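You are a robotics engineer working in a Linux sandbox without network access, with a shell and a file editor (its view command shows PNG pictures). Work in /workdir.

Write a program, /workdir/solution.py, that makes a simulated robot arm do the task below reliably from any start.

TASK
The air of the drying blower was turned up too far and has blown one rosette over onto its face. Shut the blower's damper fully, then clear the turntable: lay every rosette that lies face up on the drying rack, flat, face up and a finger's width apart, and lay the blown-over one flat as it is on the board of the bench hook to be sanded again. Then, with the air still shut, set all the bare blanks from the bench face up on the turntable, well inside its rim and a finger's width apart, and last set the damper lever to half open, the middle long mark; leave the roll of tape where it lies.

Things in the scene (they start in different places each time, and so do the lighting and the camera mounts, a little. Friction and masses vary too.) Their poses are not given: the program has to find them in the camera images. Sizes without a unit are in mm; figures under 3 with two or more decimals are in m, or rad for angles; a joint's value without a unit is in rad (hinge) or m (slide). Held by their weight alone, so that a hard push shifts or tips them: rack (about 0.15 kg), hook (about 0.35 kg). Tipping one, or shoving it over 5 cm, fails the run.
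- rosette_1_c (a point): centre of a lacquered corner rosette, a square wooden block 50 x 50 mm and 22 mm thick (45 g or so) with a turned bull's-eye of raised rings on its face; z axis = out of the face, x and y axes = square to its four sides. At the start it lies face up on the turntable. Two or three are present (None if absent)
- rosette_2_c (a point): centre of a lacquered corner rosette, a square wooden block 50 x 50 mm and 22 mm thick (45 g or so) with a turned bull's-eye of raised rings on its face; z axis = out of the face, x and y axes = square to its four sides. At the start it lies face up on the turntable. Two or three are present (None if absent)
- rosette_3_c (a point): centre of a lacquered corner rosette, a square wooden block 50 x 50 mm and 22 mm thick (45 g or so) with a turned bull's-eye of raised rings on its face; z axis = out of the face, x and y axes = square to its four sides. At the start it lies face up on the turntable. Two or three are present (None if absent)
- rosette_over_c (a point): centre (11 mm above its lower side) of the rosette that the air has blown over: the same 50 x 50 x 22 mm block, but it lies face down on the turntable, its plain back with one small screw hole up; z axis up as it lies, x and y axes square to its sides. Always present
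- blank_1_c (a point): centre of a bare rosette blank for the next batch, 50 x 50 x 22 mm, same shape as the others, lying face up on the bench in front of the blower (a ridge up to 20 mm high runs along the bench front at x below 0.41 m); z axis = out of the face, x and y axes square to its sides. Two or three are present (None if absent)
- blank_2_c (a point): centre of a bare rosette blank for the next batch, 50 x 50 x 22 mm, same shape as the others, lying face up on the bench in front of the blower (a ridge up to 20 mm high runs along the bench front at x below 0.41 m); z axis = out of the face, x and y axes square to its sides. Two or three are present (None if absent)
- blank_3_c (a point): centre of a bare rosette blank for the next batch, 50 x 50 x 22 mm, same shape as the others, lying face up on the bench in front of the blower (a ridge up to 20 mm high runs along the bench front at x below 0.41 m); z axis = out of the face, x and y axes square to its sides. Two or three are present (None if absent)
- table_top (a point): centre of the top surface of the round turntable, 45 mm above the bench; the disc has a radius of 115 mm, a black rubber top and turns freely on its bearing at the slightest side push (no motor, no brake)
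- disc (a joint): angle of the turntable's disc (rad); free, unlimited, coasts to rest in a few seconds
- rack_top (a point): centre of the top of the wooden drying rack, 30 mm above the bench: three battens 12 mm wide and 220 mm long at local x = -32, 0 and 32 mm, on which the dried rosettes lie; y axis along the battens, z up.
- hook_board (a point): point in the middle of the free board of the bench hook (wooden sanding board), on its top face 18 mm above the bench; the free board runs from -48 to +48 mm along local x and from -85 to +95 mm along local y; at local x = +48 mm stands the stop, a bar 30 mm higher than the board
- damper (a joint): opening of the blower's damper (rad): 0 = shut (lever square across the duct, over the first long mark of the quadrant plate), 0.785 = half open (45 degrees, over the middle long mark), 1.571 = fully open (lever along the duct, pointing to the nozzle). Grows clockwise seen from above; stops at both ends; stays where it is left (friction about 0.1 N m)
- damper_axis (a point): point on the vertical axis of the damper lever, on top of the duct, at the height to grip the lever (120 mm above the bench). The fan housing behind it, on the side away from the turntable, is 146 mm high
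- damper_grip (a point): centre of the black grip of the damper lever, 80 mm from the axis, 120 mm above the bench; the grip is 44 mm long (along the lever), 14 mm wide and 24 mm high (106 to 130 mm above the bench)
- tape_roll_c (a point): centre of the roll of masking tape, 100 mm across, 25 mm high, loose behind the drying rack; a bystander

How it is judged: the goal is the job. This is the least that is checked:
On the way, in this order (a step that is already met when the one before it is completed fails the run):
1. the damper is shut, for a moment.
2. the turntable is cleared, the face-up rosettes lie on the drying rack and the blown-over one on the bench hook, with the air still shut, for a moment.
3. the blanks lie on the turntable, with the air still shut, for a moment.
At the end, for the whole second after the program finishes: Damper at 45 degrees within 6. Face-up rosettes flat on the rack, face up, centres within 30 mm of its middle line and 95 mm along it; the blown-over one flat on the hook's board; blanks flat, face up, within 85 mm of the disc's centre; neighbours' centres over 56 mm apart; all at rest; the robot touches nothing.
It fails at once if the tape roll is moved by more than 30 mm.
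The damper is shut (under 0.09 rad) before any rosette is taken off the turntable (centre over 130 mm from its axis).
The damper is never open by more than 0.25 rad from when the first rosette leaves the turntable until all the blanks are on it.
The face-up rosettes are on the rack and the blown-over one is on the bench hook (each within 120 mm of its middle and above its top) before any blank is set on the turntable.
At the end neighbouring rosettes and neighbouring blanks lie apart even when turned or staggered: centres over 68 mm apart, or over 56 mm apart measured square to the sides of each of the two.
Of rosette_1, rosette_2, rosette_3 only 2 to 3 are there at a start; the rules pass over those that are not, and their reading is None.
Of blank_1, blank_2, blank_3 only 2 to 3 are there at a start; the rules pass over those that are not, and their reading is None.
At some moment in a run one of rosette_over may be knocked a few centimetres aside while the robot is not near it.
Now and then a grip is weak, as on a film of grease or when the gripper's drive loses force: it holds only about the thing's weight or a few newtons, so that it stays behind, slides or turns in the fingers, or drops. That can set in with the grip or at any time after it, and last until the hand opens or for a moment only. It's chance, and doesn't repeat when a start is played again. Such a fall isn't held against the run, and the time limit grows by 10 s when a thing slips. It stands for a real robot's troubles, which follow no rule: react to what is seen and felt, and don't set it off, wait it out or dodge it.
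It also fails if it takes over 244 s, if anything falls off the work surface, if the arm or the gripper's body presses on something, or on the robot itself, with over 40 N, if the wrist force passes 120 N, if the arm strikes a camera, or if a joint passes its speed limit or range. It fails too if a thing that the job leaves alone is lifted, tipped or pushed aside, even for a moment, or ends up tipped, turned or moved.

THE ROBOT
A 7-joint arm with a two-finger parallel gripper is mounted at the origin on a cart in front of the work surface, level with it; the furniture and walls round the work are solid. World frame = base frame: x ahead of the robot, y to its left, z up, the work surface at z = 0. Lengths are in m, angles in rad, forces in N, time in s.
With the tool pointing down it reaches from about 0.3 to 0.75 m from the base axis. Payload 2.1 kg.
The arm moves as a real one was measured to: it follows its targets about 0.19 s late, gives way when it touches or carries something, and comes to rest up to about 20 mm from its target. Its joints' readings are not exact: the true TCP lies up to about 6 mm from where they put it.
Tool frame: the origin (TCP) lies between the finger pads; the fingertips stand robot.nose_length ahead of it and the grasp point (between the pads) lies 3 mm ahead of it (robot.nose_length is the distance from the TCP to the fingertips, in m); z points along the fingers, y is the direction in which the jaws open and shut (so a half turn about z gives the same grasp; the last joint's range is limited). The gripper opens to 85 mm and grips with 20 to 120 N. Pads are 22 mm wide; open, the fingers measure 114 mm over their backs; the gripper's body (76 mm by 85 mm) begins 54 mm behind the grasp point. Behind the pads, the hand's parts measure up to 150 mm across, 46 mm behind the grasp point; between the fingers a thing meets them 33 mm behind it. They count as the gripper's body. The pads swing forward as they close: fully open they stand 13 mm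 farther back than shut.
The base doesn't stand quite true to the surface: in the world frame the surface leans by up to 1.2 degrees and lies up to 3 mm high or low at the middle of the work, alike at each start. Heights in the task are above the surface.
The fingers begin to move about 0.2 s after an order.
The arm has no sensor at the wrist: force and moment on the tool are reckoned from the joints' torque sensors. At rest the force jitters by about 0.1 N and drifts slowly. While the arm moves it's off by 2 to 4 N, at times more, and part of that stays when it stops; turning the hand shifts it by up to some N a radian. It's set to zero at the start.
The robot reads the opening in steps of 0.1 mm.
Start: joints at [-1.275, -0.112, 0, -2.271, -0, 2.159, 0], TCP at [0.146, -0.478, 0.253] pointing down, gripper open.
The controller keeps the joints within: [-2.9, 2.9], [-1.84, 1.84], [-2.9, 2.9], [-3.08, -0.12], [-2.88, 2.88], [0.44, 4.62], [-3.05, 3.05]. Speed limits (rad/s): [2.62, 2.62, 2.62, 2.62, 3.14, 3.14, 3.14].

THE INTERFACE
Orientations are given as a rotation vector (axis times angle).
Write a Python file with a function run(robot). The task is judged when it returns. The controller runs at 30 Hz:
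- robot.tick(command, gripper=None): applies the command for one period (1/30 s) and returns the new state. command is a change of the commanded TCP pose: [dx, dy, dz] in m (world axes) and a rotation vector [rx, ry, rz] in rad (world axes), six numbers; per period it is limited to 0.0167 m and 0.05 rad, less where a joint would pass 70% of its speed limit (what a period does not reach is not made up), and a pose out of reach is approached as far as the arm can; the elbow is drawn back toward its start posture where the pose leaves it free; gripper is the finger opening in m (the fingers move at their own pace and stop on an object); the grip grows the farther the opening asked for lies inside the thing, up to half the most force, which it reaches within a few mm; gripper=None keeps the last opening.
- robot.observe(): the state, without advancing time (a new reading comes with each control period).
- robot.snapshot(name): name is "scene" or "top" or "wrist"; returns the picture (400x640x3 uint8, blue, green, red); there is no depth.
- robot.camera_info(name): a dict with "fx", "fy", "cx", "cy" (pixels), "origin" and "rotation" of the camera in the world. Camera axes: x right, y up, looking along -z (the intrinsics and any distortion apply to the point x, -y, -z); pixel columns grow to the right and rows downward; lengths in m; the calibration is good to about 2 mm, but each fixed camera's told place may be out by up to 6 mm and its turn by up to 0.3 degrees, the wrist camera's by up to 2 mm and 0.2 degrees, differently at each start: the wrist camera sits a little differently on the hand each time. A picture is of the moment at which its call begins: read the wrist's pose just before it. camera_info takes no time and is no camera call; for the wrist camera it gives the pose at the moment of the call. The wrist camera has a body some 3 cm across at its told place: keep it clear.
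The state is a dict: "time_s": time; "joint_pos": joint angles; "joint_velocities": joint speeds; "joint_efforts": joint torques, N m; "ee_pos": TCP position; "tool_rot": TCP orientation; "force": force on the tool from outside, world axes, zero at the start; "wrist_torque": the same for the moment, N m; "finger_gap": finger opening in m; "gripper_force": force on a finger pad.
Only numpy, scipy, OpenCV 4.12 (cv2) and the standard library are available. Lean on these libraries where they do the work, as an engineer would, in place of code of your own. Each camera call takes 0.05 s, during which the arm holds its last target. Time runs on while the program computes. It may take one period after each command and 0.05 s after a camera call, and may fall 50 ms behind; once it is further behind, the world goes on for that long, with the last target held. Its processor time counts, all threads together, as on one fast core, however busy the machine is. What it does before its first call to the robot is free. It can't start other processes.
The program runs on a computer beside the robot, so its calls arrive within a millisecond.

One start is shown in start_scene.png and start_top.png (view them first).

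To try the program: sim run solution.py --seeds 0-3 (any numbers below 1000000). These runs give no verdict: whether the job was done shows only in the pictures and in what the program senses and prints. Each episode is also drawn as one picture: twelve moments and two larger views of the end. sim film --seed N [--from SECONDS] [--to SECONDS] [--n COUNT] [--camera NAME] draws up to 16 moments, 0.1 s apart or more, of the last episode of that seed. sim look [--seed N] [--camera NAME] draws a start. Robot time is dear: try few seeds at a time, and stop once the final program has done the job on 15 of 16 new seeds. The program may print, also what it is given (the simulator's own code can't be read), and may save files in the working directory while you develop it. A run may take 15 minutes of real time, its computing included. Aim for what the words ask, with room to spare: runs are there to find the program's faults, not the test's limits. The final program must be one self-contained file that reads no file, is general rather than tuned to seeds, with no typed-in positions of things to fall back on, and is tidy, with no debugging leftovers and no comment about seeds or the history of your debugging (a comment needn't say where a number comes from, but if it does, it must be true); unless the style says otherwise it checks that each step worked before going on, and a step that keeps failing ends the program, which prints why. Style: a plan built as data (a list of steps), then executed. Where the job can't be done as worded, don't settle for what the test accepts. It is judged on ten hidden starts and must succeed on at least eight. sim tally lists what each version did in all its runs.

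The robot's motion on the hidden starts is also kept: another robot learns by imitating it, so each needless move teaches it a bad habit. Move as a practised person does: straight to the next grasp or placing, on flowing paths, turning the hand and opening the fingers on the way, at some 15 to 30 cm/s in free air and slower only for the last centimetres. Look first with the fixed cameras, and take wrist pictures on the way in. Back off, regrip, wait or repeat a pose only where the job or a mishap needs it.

```bash
cd /workdir; ls -la; sim --help; sim tally; nproc; python3 -V
```

View /workdir/start_scene.png

View /workdir/start_top.png

```text
total 832
drwxr-xr-x  3 agent agent   4096 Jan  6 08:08 .
drwxr-xr-x 23 root  root    4096 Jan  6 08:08 ..
drwxr-xr-x  2 agent agent   4096 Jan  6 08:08 pics
-rw-r--r--  1 agent agent 453506 Jan  1  1970 start_scene.png
-rw-r--r--  1 agent agent 383448 Jan  1  1970 start_top.png
usage: sim [-h] {run,look,film,tally} ...

positional arguments:
  {run,look,film,tally}

options:
  -h, --help            show this help message and exit
no runs yet
4
Python 3.13.15
```

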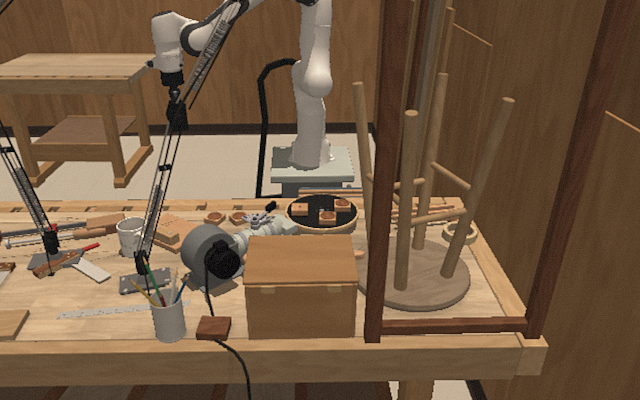

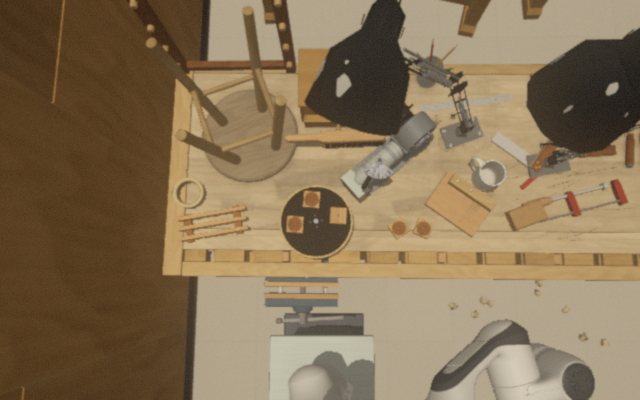

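```bash
cd /workdir; sim run --help; sim look --help; sim film --help; for s in 0 1 2 3 4 5; do sim look --seed $s --camera top; done; sim look --seed 0 --camera wrist; ls pics; python3 -c "import cv2,scipy;print(cv2.__version__,scipy.__version__)"; pip list 2>/dev/null
```

```text
usage: sim run [-h] [--seeds SEEDS] [--film] program

positional arguments:
  program

options:
  -h, --help     show this help message and exit
  --seeds SEEDS
  --film
usage: sim look [-h] [--seed SEED] [--camera CAMERA]

options:
  -h, --help       show this help message and exit
  --seed SEED
  --camera CAMERA
usage: sim film [-h] [--seed SEED] [--from START] [--to STOP] [--n N]
                [--camera CAMERA]

options:
  -h, --help       show this help message and exit
  --seed SEED
  --from START
  --to STOP
  --n N
  --camera CAMERA
picture: /workdir/pics/look_1.png
picture: /workdir/pics/look_2.png
picture: /workdir/pics/look_3.png
picture: /workdir/pics/look_4.png
picture: /workdir/pics/look_5.png
picture: /workdir/pics/look_6.png
picture: /workdir/pics/look_7.png
look_1.png
look_2.png
look_3.png
look_4.png
look_5.png
look_6.png
look_7.png
4.12.0 1.16.1
```

```bash
cd /workdir; python3 -c "
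import cv2,numpy as np
ims=[cv2.imread(f'pics/look_{i}.png') for i in range(1,8)]
print([i.shape for i in ims])
cv2.imwrite('m.png',np.vstack([np.hstack(ims[i:i+2]) for i in (0,2,4)]))"
```

View /workdir/m.png

View /workdir/pics/look_7.png

```text
[(400, 640, 3), (400, 640, 3), (400, 640, 3), (400, 640, 3), (400, 640, 3), (400, 640, 3), (400, 640, 3)]
```

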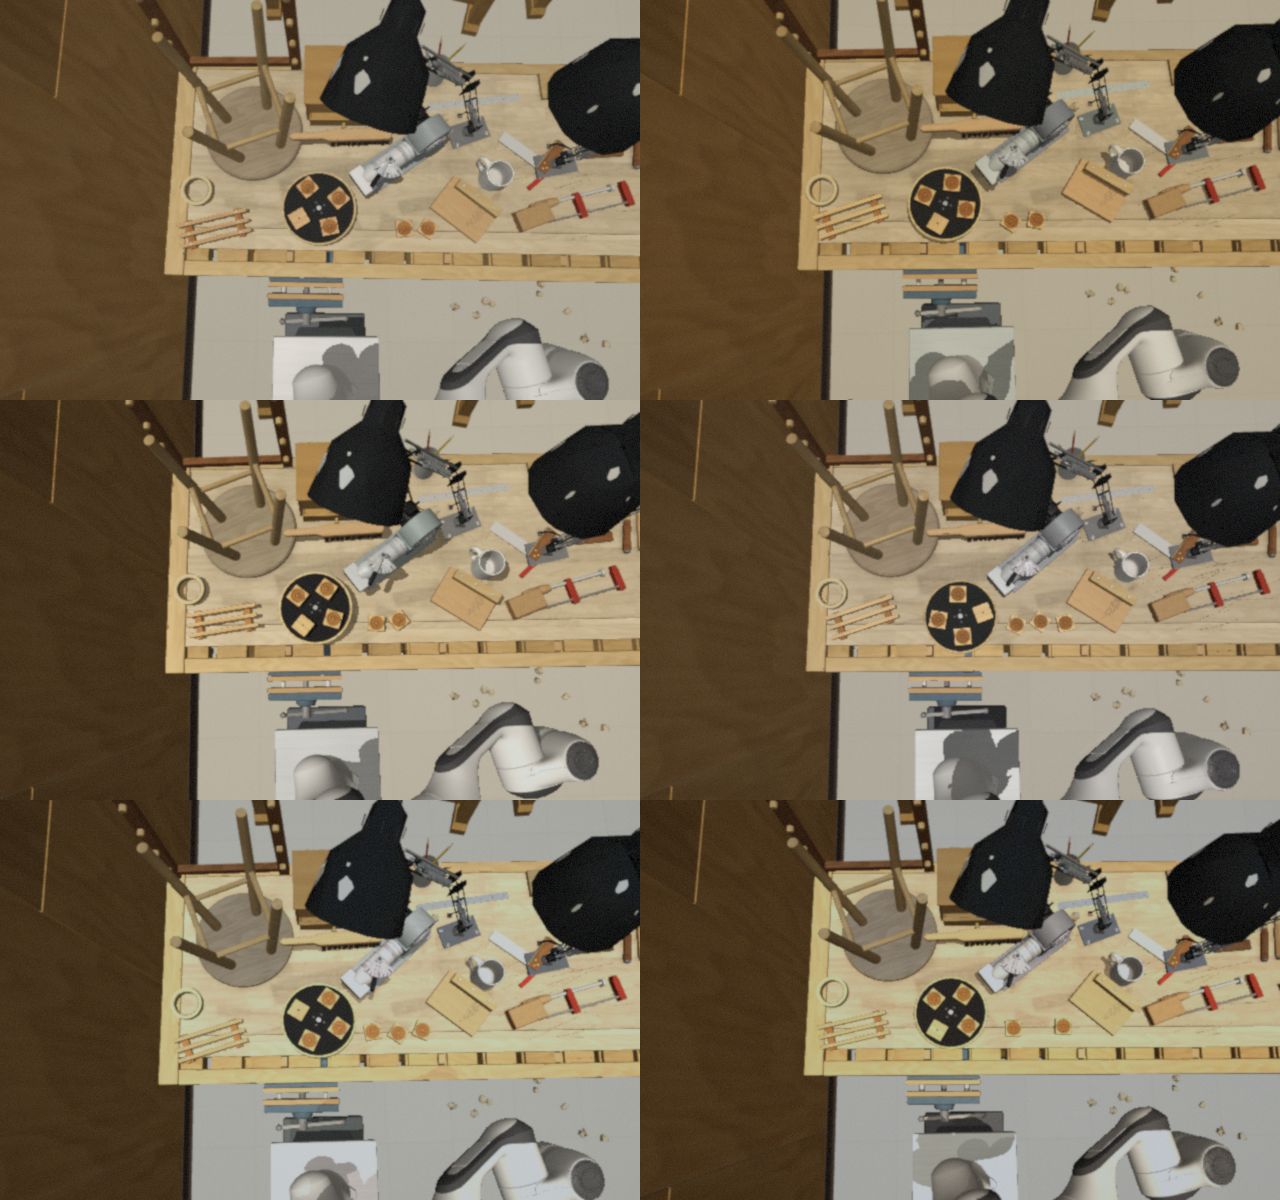

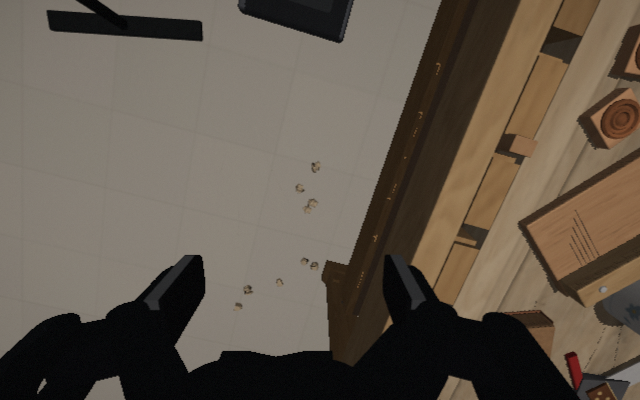

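```bash
cd /workdir; mkdir -p d; cat > p0.py <<'E'
import numpy as np, cv2, pickle, time
def run(robot):
    s=robot.observe(); out={'s':s}
    for n in ('top','scene','wrist'):
        out[n]=(robot.camera_info(n),[robot.snapshot(n) for _ in range(3)])
        print(n,out[n][0])
    print(s, robot.nose_length, [a for a in dir(robot) if a[0]!='_'])
    pickle.dump(out,open(f'd/start_{time.time():.3f}.pkl','wb'))
E
sim run p0.py --seeds 0-1; ls d pics
```

```text
seed 0: ran (1.75 s)
  peaks (forces smoothed over 0.04 s; joint_speed as a share of its limit): {'wrist_N': 0.06, 'joint_speed': 0.0}
  printed:
    top {'fx': 469.877200983989, 'fy': 469.877200983989, 'cx': 323.4016522384321, 'cy': 196.46066871530067, 'origin': array([ 0.32381365, -0.0066609 ,  1.4741997 ]), 'rotation': array([ 0.14586507, -0.12869618, -1.56472509])}
    scene {'fx': 503.2030959636404, 'fy': 503.2030959636404, 'cx': 309.01951656201857, 'cy': 204.87058211707964, 'origin': array([ 1.85105458, -0.07068804,  0.81144095]), 'rotation': array([0.84986501, 0.82067889, 1.36060764])}
    wrist {'fx': 304.6847636875248, 'fy': 304.6847636875248, 'cx': 317.92387798658467, 'cy': 198.33161786479062, 'origin': array([ 0.13606212, -0.40240667,  0.37127523]), 'rotation': array([-0.29120263, -0.04292566,  0.29369939])}
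    {'time_s': 0.0, 'joint_pos': array([-1.27500359e+00, -1.07175742e-01,  1.51262524e-05, -2.27097238e+00,
           -1.93312722e-07,  2.15926756e+00,  1.48441852e-05]), 'joint_velocities': array([-0.00059583, -0.00011828, -0.00061826,  0.0001505 ,  0.00013978,
            0.00079224,  0.00027688]), 'joint_efforts': array([ -0.34418178, -27.20208525,  -0.36894818,  23.36207168,
             0.65870951,   2.53593317,   0.13202377]), 'ee_pos': array([ 0.1456386 , -0.47789778,  0.25103159]), 'tool_rot': array([-2.52236837,  1.86823681,  0.00571374]), 'force': array([0., 0., 0.]), 'wrist_torque': array([-0.00366232, -0.00236893, -0.00550872]), 'gripper_force': 0.0, 'finger_gap': 0.08542799999999999} 0.022 ['PlanningError', 'camera_info', 'nose_length', 'observe', 'snapshot', 'tick']
seed 1: ran (1.75 s)
  peaks (forces smoothed over 0.04 s; joint_speed as a share of its limit): {'wrist_N': 0.06, 'joint_speed': 0.0}
  printed:
    top {'fx': 469.877200983989, 'fy': 469.877200983989, 'cx': 323.4016522384321, 'cy': 196.46066871530067, 'origin': array([ 0.32362063, -0.01729277,  1.46957705]), 'rotation': array([ 0.12583778, -0.11287181, -1.58729745])}
    scene {'fx': 503.2030959636404, 'fy': 503.2030959636404, 'cx': 309.01951656201857, 'cy': 204.87058211707964, 'origin': array([ 1.86720649, -0.05233986,  0.81445611]), 'rotation': array([0.84723291, 0.79648009, 1.38443928])}
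    wrist {'fx': 304.6847636875248, 'fy': 304.6847636875248, 'cx': 317.92387798658467, 'cy': 198.33161786479062, 'origin': array([ 0.13606082, -0.40240696,  0.37127451]), 'rotation': array([-0.29120263, -0.04292566,  0.29369939])}
    {'time_s': 0.0, 'joint_pos': array([-1.27499406e+00, -1.07167014e-01,  1.84483441e-06, -2.27098186e+00,
            2.49696933e-06,  2.15929275e+00, -3.97978040e-06]), 'joint_velocities': array([-0.0005022 ,  0.00011952,  0.00060336,  0.00070443,  0.00022016,
            0.00030622,  0.00046033]), 'joint_efforts': array([ -0.33432479, -27.12873988,  -0.33368838,  23.44938115,
             0.72404464,   2.56410294,   0.13087538]), 'ee_pos': array([ 0.14563796, -0.47790003,  0.25102514]), 'tool_rot': array([-2.52238208,  1.86822032,  0.00570148]), 'force': array([0., 0., 0.]), 'wrist_torque': array([ 0.00543606, -0.01243745,  0.00367975]), 'gripper_force': 0.0, 'finger_gap': 0.08542799999999999} 0.022 ['PlanningError', 'camera_info', 'nose_length', 'observe', 'snapshot', 'tick']
2 run
d:
start_1799222999.421.pkl
start_1799222999.976.pkl

pics:
look_1.png
look_2.png
look_3.png
look_4.png
look_5.png
look_6.png
look_7.png
```

```bash
cd /workdir; cat > u.py <<'E'
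import numpy as np, cv2, pickle, glob
from scipy.spatial.transform import Rotation as R
def proj(ci,P):
    q=(np.asarray(P,float)-ci['origin'])@R.from_rotvec(ci['rotation']).as_matrix()
    return np.stack([ci['cx']+ci['fx']*q[...,0]/-q[...,2], ci['cy']+ci['fy']*q[...,1]/q[...,2]],-1)
def ortho(ci,im,z,x0,x1,y0,y1,res):
    X,Y=np.meshgrid(np.arange(x1,x0,-res),np.arange(y1,y0,-res),indexing='ij')
    uv=proj(ci,np.stack([X,Y,0*X+z],-1)).astype(np.float32)
    return cv2.remap(im,uv[...,0],uv[...,1],cv2.INTER_CUBIC)
E
python3 -c "
from u import *
o=[]
for f in sorted(glob.glob('d/start*')):
    d=pickle.load(open(f,'rb')); ci,ims=d['top']
    print(np.std(ims[0].astype(float)-ims[1]))
    o.append(ortho(ci,np.mean(ims,0).astype(np.uint8),0.03,0.25,0.85,-0.7,0.6,0.001))
    s=d['s'];Rt=R.from_rotvec(s['tool_rot']);w=d['wrist'][0]
    print(Rt.as_matrix(),Rt.inv().apply(w['origin']-s['ee_pos']),(Rt.inv()*R.from_rotvec(w['rotation'])).as_matrix())
cv2.imwrite('m.png',np.vstack(o))
cv2.imwrite('m2.png',cv2.resize(d['scene'][1][0][130:300,100:500],None,fx=3.5,fy=3.5,interpolation=cv2.INTER_CUBIC))
"
```

View /workdir/m.png

View /workdir/m2.png

```text
3.114591215641318
[[ 2.91508619e-01 -9.56567296e-01 -1.31643164e-03]
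 [-9.56557513e-01 -2.91511592e-01  4.32623185e-03]
 [-4.52208699e-03 -1.89130030e-06 -9.99989775e-01]] [-0.07554906 -0.01284616 -0.11990893] [[ 4.62610217e-05 -9.55982799e-01 -2.93422707e-01]
 [-9.99999896e-01  8.86290679e-05 -4.46416989e-04]
 [ 4.52772744e-04  2.93422697e-01 -9.55982696e-01]]
2.8400186831410474
[[ 2.91495548e-01 -9.56571272e-01 -1.32198266e-03]
 [-9.56561463e-01 -2.91498545e-01  4.33183996e-03]
 [-4.52906968e-03  1.84560382e-06 -9.99989744e-01]] [-0.07554798 -0.01284474 -0.11990273] [[ 3.26088066e-05 -9.55980749e-01 -2.93429388e-01]
 [-9.99999899e-01  1.00604965e-04 -4.38896779e-04]
 [ 4.49097325e-04  2.93429373e-01 -9.55980649e-01]]
```

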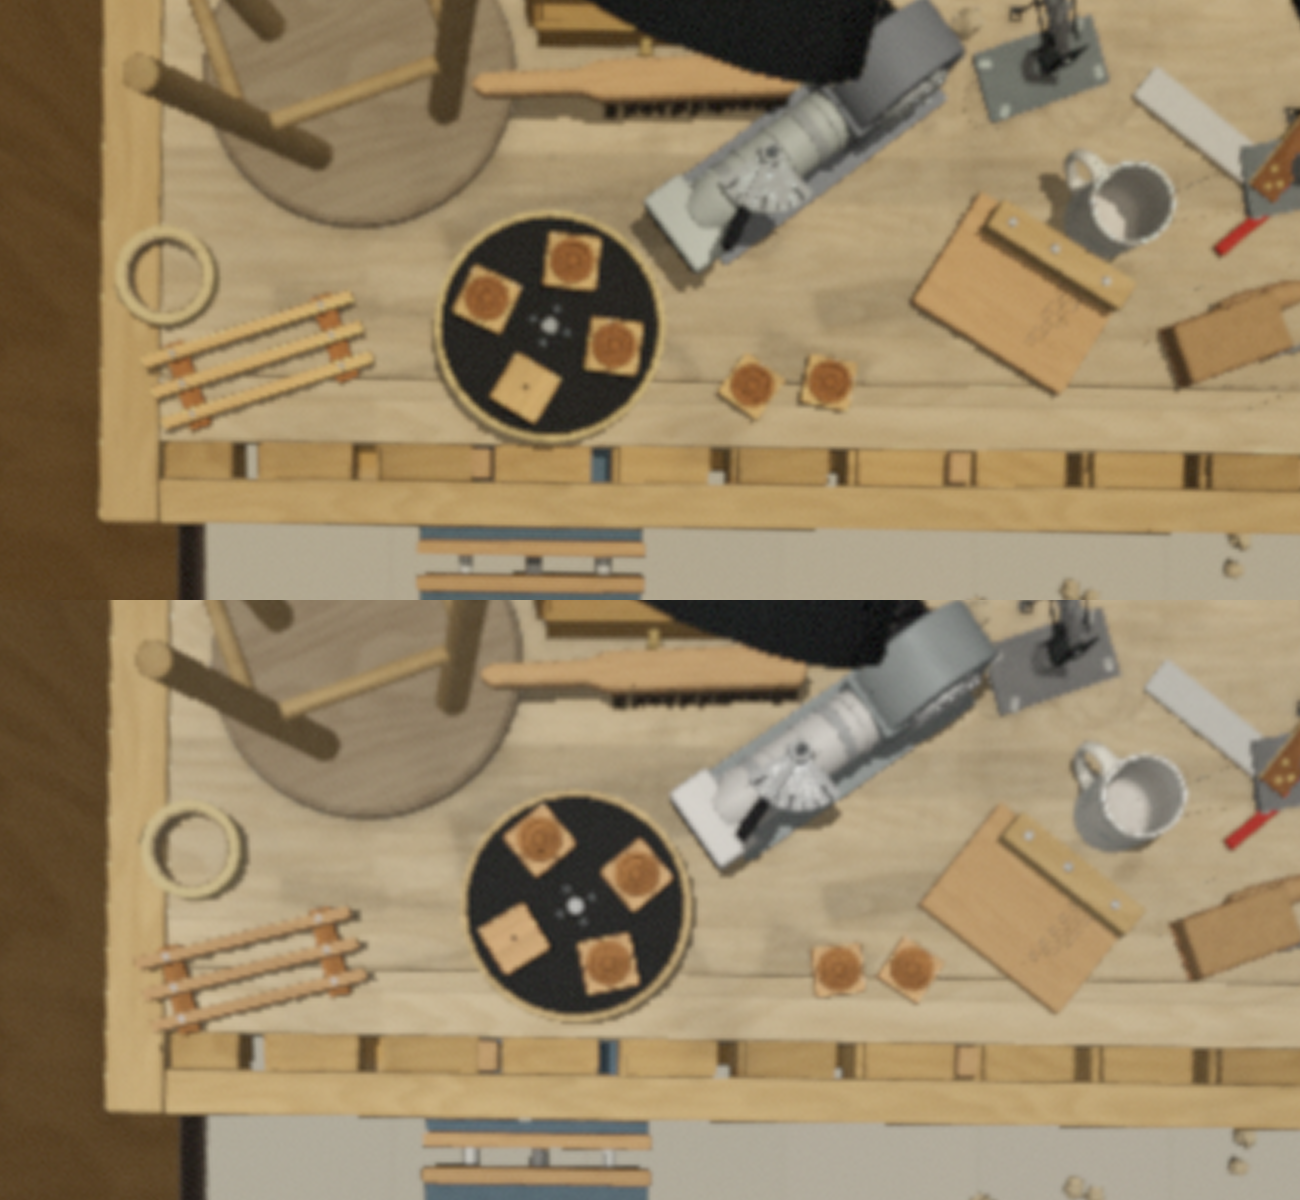

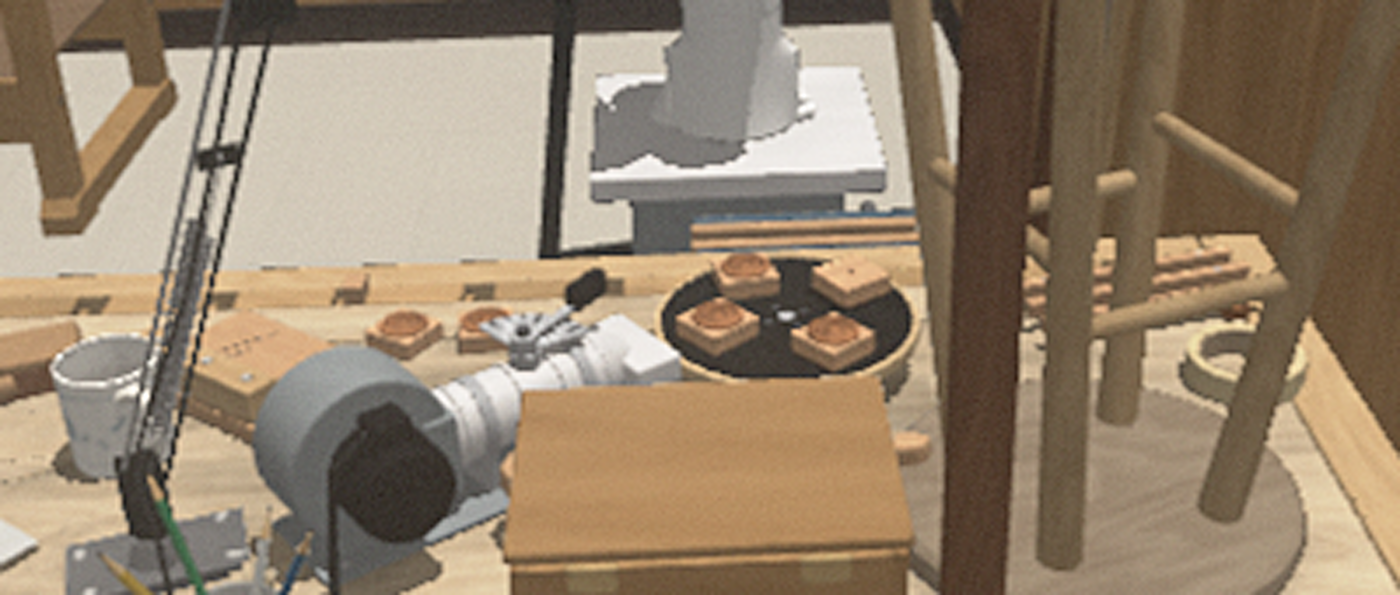

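```bash
cd /workdir; cat > p1.py <<'E'
import numpy as np, cv2, pickle, time
from scipy.spatial.transform import Rotation as R
def rot(y): return R.from_euler('z',y)*R.from_euler('x',np.pi)
def run(robot):
    s=robot.observe(); log=[]; shots=[]
    def snap(n):
        s=robot.observe(); ci=robot.camera_info(n); shots.append((n,s,ci,robot.snapshot(n)))
    snap('top');snap('scene')
    p=s['ee_pos'].copy(); r=R.from_rotvec(s['tool_rot'])
    def go(q,y,g=None,hold=25,mid=False):
        nonlocal p,r
        q=np.array(q); p0=p.copy(); r0=r; w=(rot(y)*r0.inv()).as_rotvec()
        n=int(30*max(0.7,np.linalg.norm(q-p)/0.17,np.linalg.norm(w)/0.7))
        for i in range(1,n+hold+1):
            t=min(1,i/n); u=t**3*(10-15*t+6*t*t)
            pn=p0+(q-p0)*u; rn=R.from_rotvec(w*u)*r0
            s=robot.tick(np.r_[pn-p,(rn*r.inv()).as_rotvec()],g); p,r=pn,rn
            log.append((p,r.as_rotvec(),s))
            if i in(n*3//4,n): snap('wrist')
        snap('wrist')
        print(q,np.round(1000*(s['ee_pos']-p),1),np.round(np.degrees((R.from_rotvec(s['tool_rot'])*r.inv()).as_rotvec()),2),s['force'].round(1),s['joint_pos'].round(2))
    go([.55,-.42,.2],-.6)
    go([.5,-.25,.2],0)
    go([.48,-.25,.11],0,0.07)
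    go([.55,-.2,.22],0); snap('top');snap('scene')
    go([.63,-.16,.21],-.6,0.04)
    go([.61,-.2,.2],.5,0.0)
    go([.54,.03,.2],0,0.085); snap('top');snap('scene')
    go([.52,.03,.14],.8)
    go([.49,.33,.16],.2,0.05); snap('top');snap('scene')
    go([.49,.33,.11],.2)
    pickle.dump((log,shots),open(f'd/survey_{time.time():.0f}.pkl','wb'))
E
sim run p1.py --seeds 0,3; python3 -c "
from u import *
for k,f in enumerate(sorted(glob.glob('d/survey*'))):
    log,sh=pickle.load(open(f,'rb'))
    w=[x[3] for x in sh if x[0]=='wrist'][2::3]
    w+=[x[3] for x in sh if x[0]=='top'][1:3]
    cv2.imwrite(f'm{k}.png',np.vstack([np.hstack(w[i:i+3]) for i in range(0,12,3)]))
"
```

```text
seed 0: ran (23.87 s)
  peaks (forces smoothed over 0.04 s; joint_speed as a share of its limit): {'wrist_N': 1.84, 'joint_speed': 0.45}
  printed:
    [ 0.55 -0.42  0.2 ] [-1.5 -0.3 -2.6] [-1.05 -0.36 -0.56] [-3.8 -0.1 -0.9] [-0.77  0.5   0.14 -1.58 -0.09  2.1   0.01]
    [ 0.5  -0.25  0.2 ] [ 1.2 -2.3 -3.9] [-0.04  1.17 -0.49] [-7.5 -3.1 -0.5] [-0.63  0.15  0.17 -2.11 -0.04  2.23 -0.42]
    [ 0.48 -0.25  0.11] [-1.8  0.4 -4. ] [ 0.23  0.91 -0.55] [-7.5 -2.   0.1] [-0.57  0.24  0.09 -2.24 -0.04  2.47 -0.44]
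    [ 0.55 -0.2   0.22] [ 0.4 -3.2 -2. ] [-0.86 -0.7   0.57] [-7.2 -2.9 -0.3] [-0.44  0.17  0.09 -2.02 -0.03  2.21 -0.34]
    [ 0.63 -0.16  0.21] [-1.5 -2.4 -2.8] [-0.86 -0.72  0.79] [-4.5  0.1 -0.2] [-0.28  0.36  0.04 -1.78 -0.03  2.15  0.35]
    [ 0.61 -0.2   0.2 ] [ 1.8  0.9 -0.4] [ 0.28 -0.09 -0.8 ] [-6.9 -5.1 -0.3] [-0.39  0.36  0.08 -1.79 -0.03  2.15 -0.78]
    [0.54 0.03 0.2 ] [ 2.7 -3.2 -4.2] [-0.64  1.06  0.77] [-7.3 -3.7 -0.3] [-0.06  0.1   0.12 -2.17 -0.03  2.25  0.06]
    [0.52 0.03 0.14] [-1.6 -2.   0.3] [-0.47  0.85 -0.53] [-8.2 -8.6 -0.8] [-0.03  0.13  0.09 -2.3  -0.03  2.41 -0.71]
    [0.49 0.33 0.16] [-1.2 -2.  -2.1] [ 0.63 -0.69  0.36] [-7.4 -3.8 -0.3] [ 0.46  0.26  0.13 -2.07 -0.04  2.34  0.41]
    [0.49 0.33 0.11] [-2.6 -4.3 -2.6] [-0.64  0.6   0.36] [-7.4 -2.8 -0.1] [ 0.52  0.35  0.07 -2.07 -0.04  2.41  0.41]
seed 3: ran (23.87 s)
  peaks (forces smoothed over 0.04 s; joint_speed as a share of its limit): {'wrist_N': 1.84, 'joint_speed': 0.45}
  printed:
    [ 0.55 -0.42  0.2 ] [-1.5 -0.4 -2.6] [-1.05 -0.36 -0.56] [-0.9 -0.7 -1.6] [-0.77  0.5   0.14 -1.58 -0.09  2.1   0.01]
    [ 0.5  -0.25  0.2 ] [ 1.2 -2.3 -3.9] [-0.04  1.17 -0.49] [-1.6  0.5 -1.3] [-0.63  0.15  0.17 -2.11 -0.04  2.23 -0.42]
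    [ 0.48 -0.25  0.11] [-1.8  0.4 -4. ] [ 0.23  0.91 -0.55] [-1.9 -0.1 -0. ] [-0.57  0.24  0.09 -2.24 -0.04  2.47 -0.44]
    [ 0.55 -0.2   0.22] [ 0.4 -3.2 -2. ] [-0.86 -0.7   0.57] [-1.9 -0.2 -2.3] [-0.44  0.17  0.09 -2.02 -0.03  2.21 -0.34]
    [ 0.63 -0.16  0.21] [-1.5 -2.4 -2.8] [-0.86 -0.71  0.79] [-1.8 -0.1 -2. ] [-0.28  0.36  0.04 -1.78 -0.03  2.15  0.35]
    [ 0.61 -0.2   0.2 ] [ 1.8  0.9 -0.4] [ 0.28 -0.09 -0.8 ] [-2.2 -0.  -2. ] [-0.39  0.36  0.08 -1.79 -0.03  2.15 -0.78]
    [0.54 0.03 0.2 ] [ 2.7 -3.1 -4.2] [-0.64  1.06  0.77] [-1.3 -1.3 -1.6] [-0.06  0.1   0.12 -2.17 -0.03  2.25  0.06]
    [0.52 0.03 0.14] [-1.6 -2.   0.2] [-0.47  0.85 -0.53] [-1.5  0.1 -0.2] [-0.03  0.13  0.09 -2.3  -0.03  2.41 -0.71]
    [0.49 0.33 0.16] [-1.2 -2.  -2.1] [ 0.63 -0.69  0.36] [-3.   0.1 -0.8] [ 0.46  0.26  0.13 -2.07 -0.04  2.34  0.41]
    [0.49 0.33 0.11] [-2.6 -4.3 -2.6] [-0.64  0.6   0.36] [-1.5 -0.2  0.1] [ 0.52  0.35  0.07 -2.07 -0.04  2.4   0.41]
seed 0 drawn, picture: /workdir/pics/film_4_0.png
seed 3 drawn, picture: /workdir/pics/film_4_3.png
2 run
```

View /workdir/m0.png

View /workdir/m1.png

View /workdir/pics/film_4_0.png

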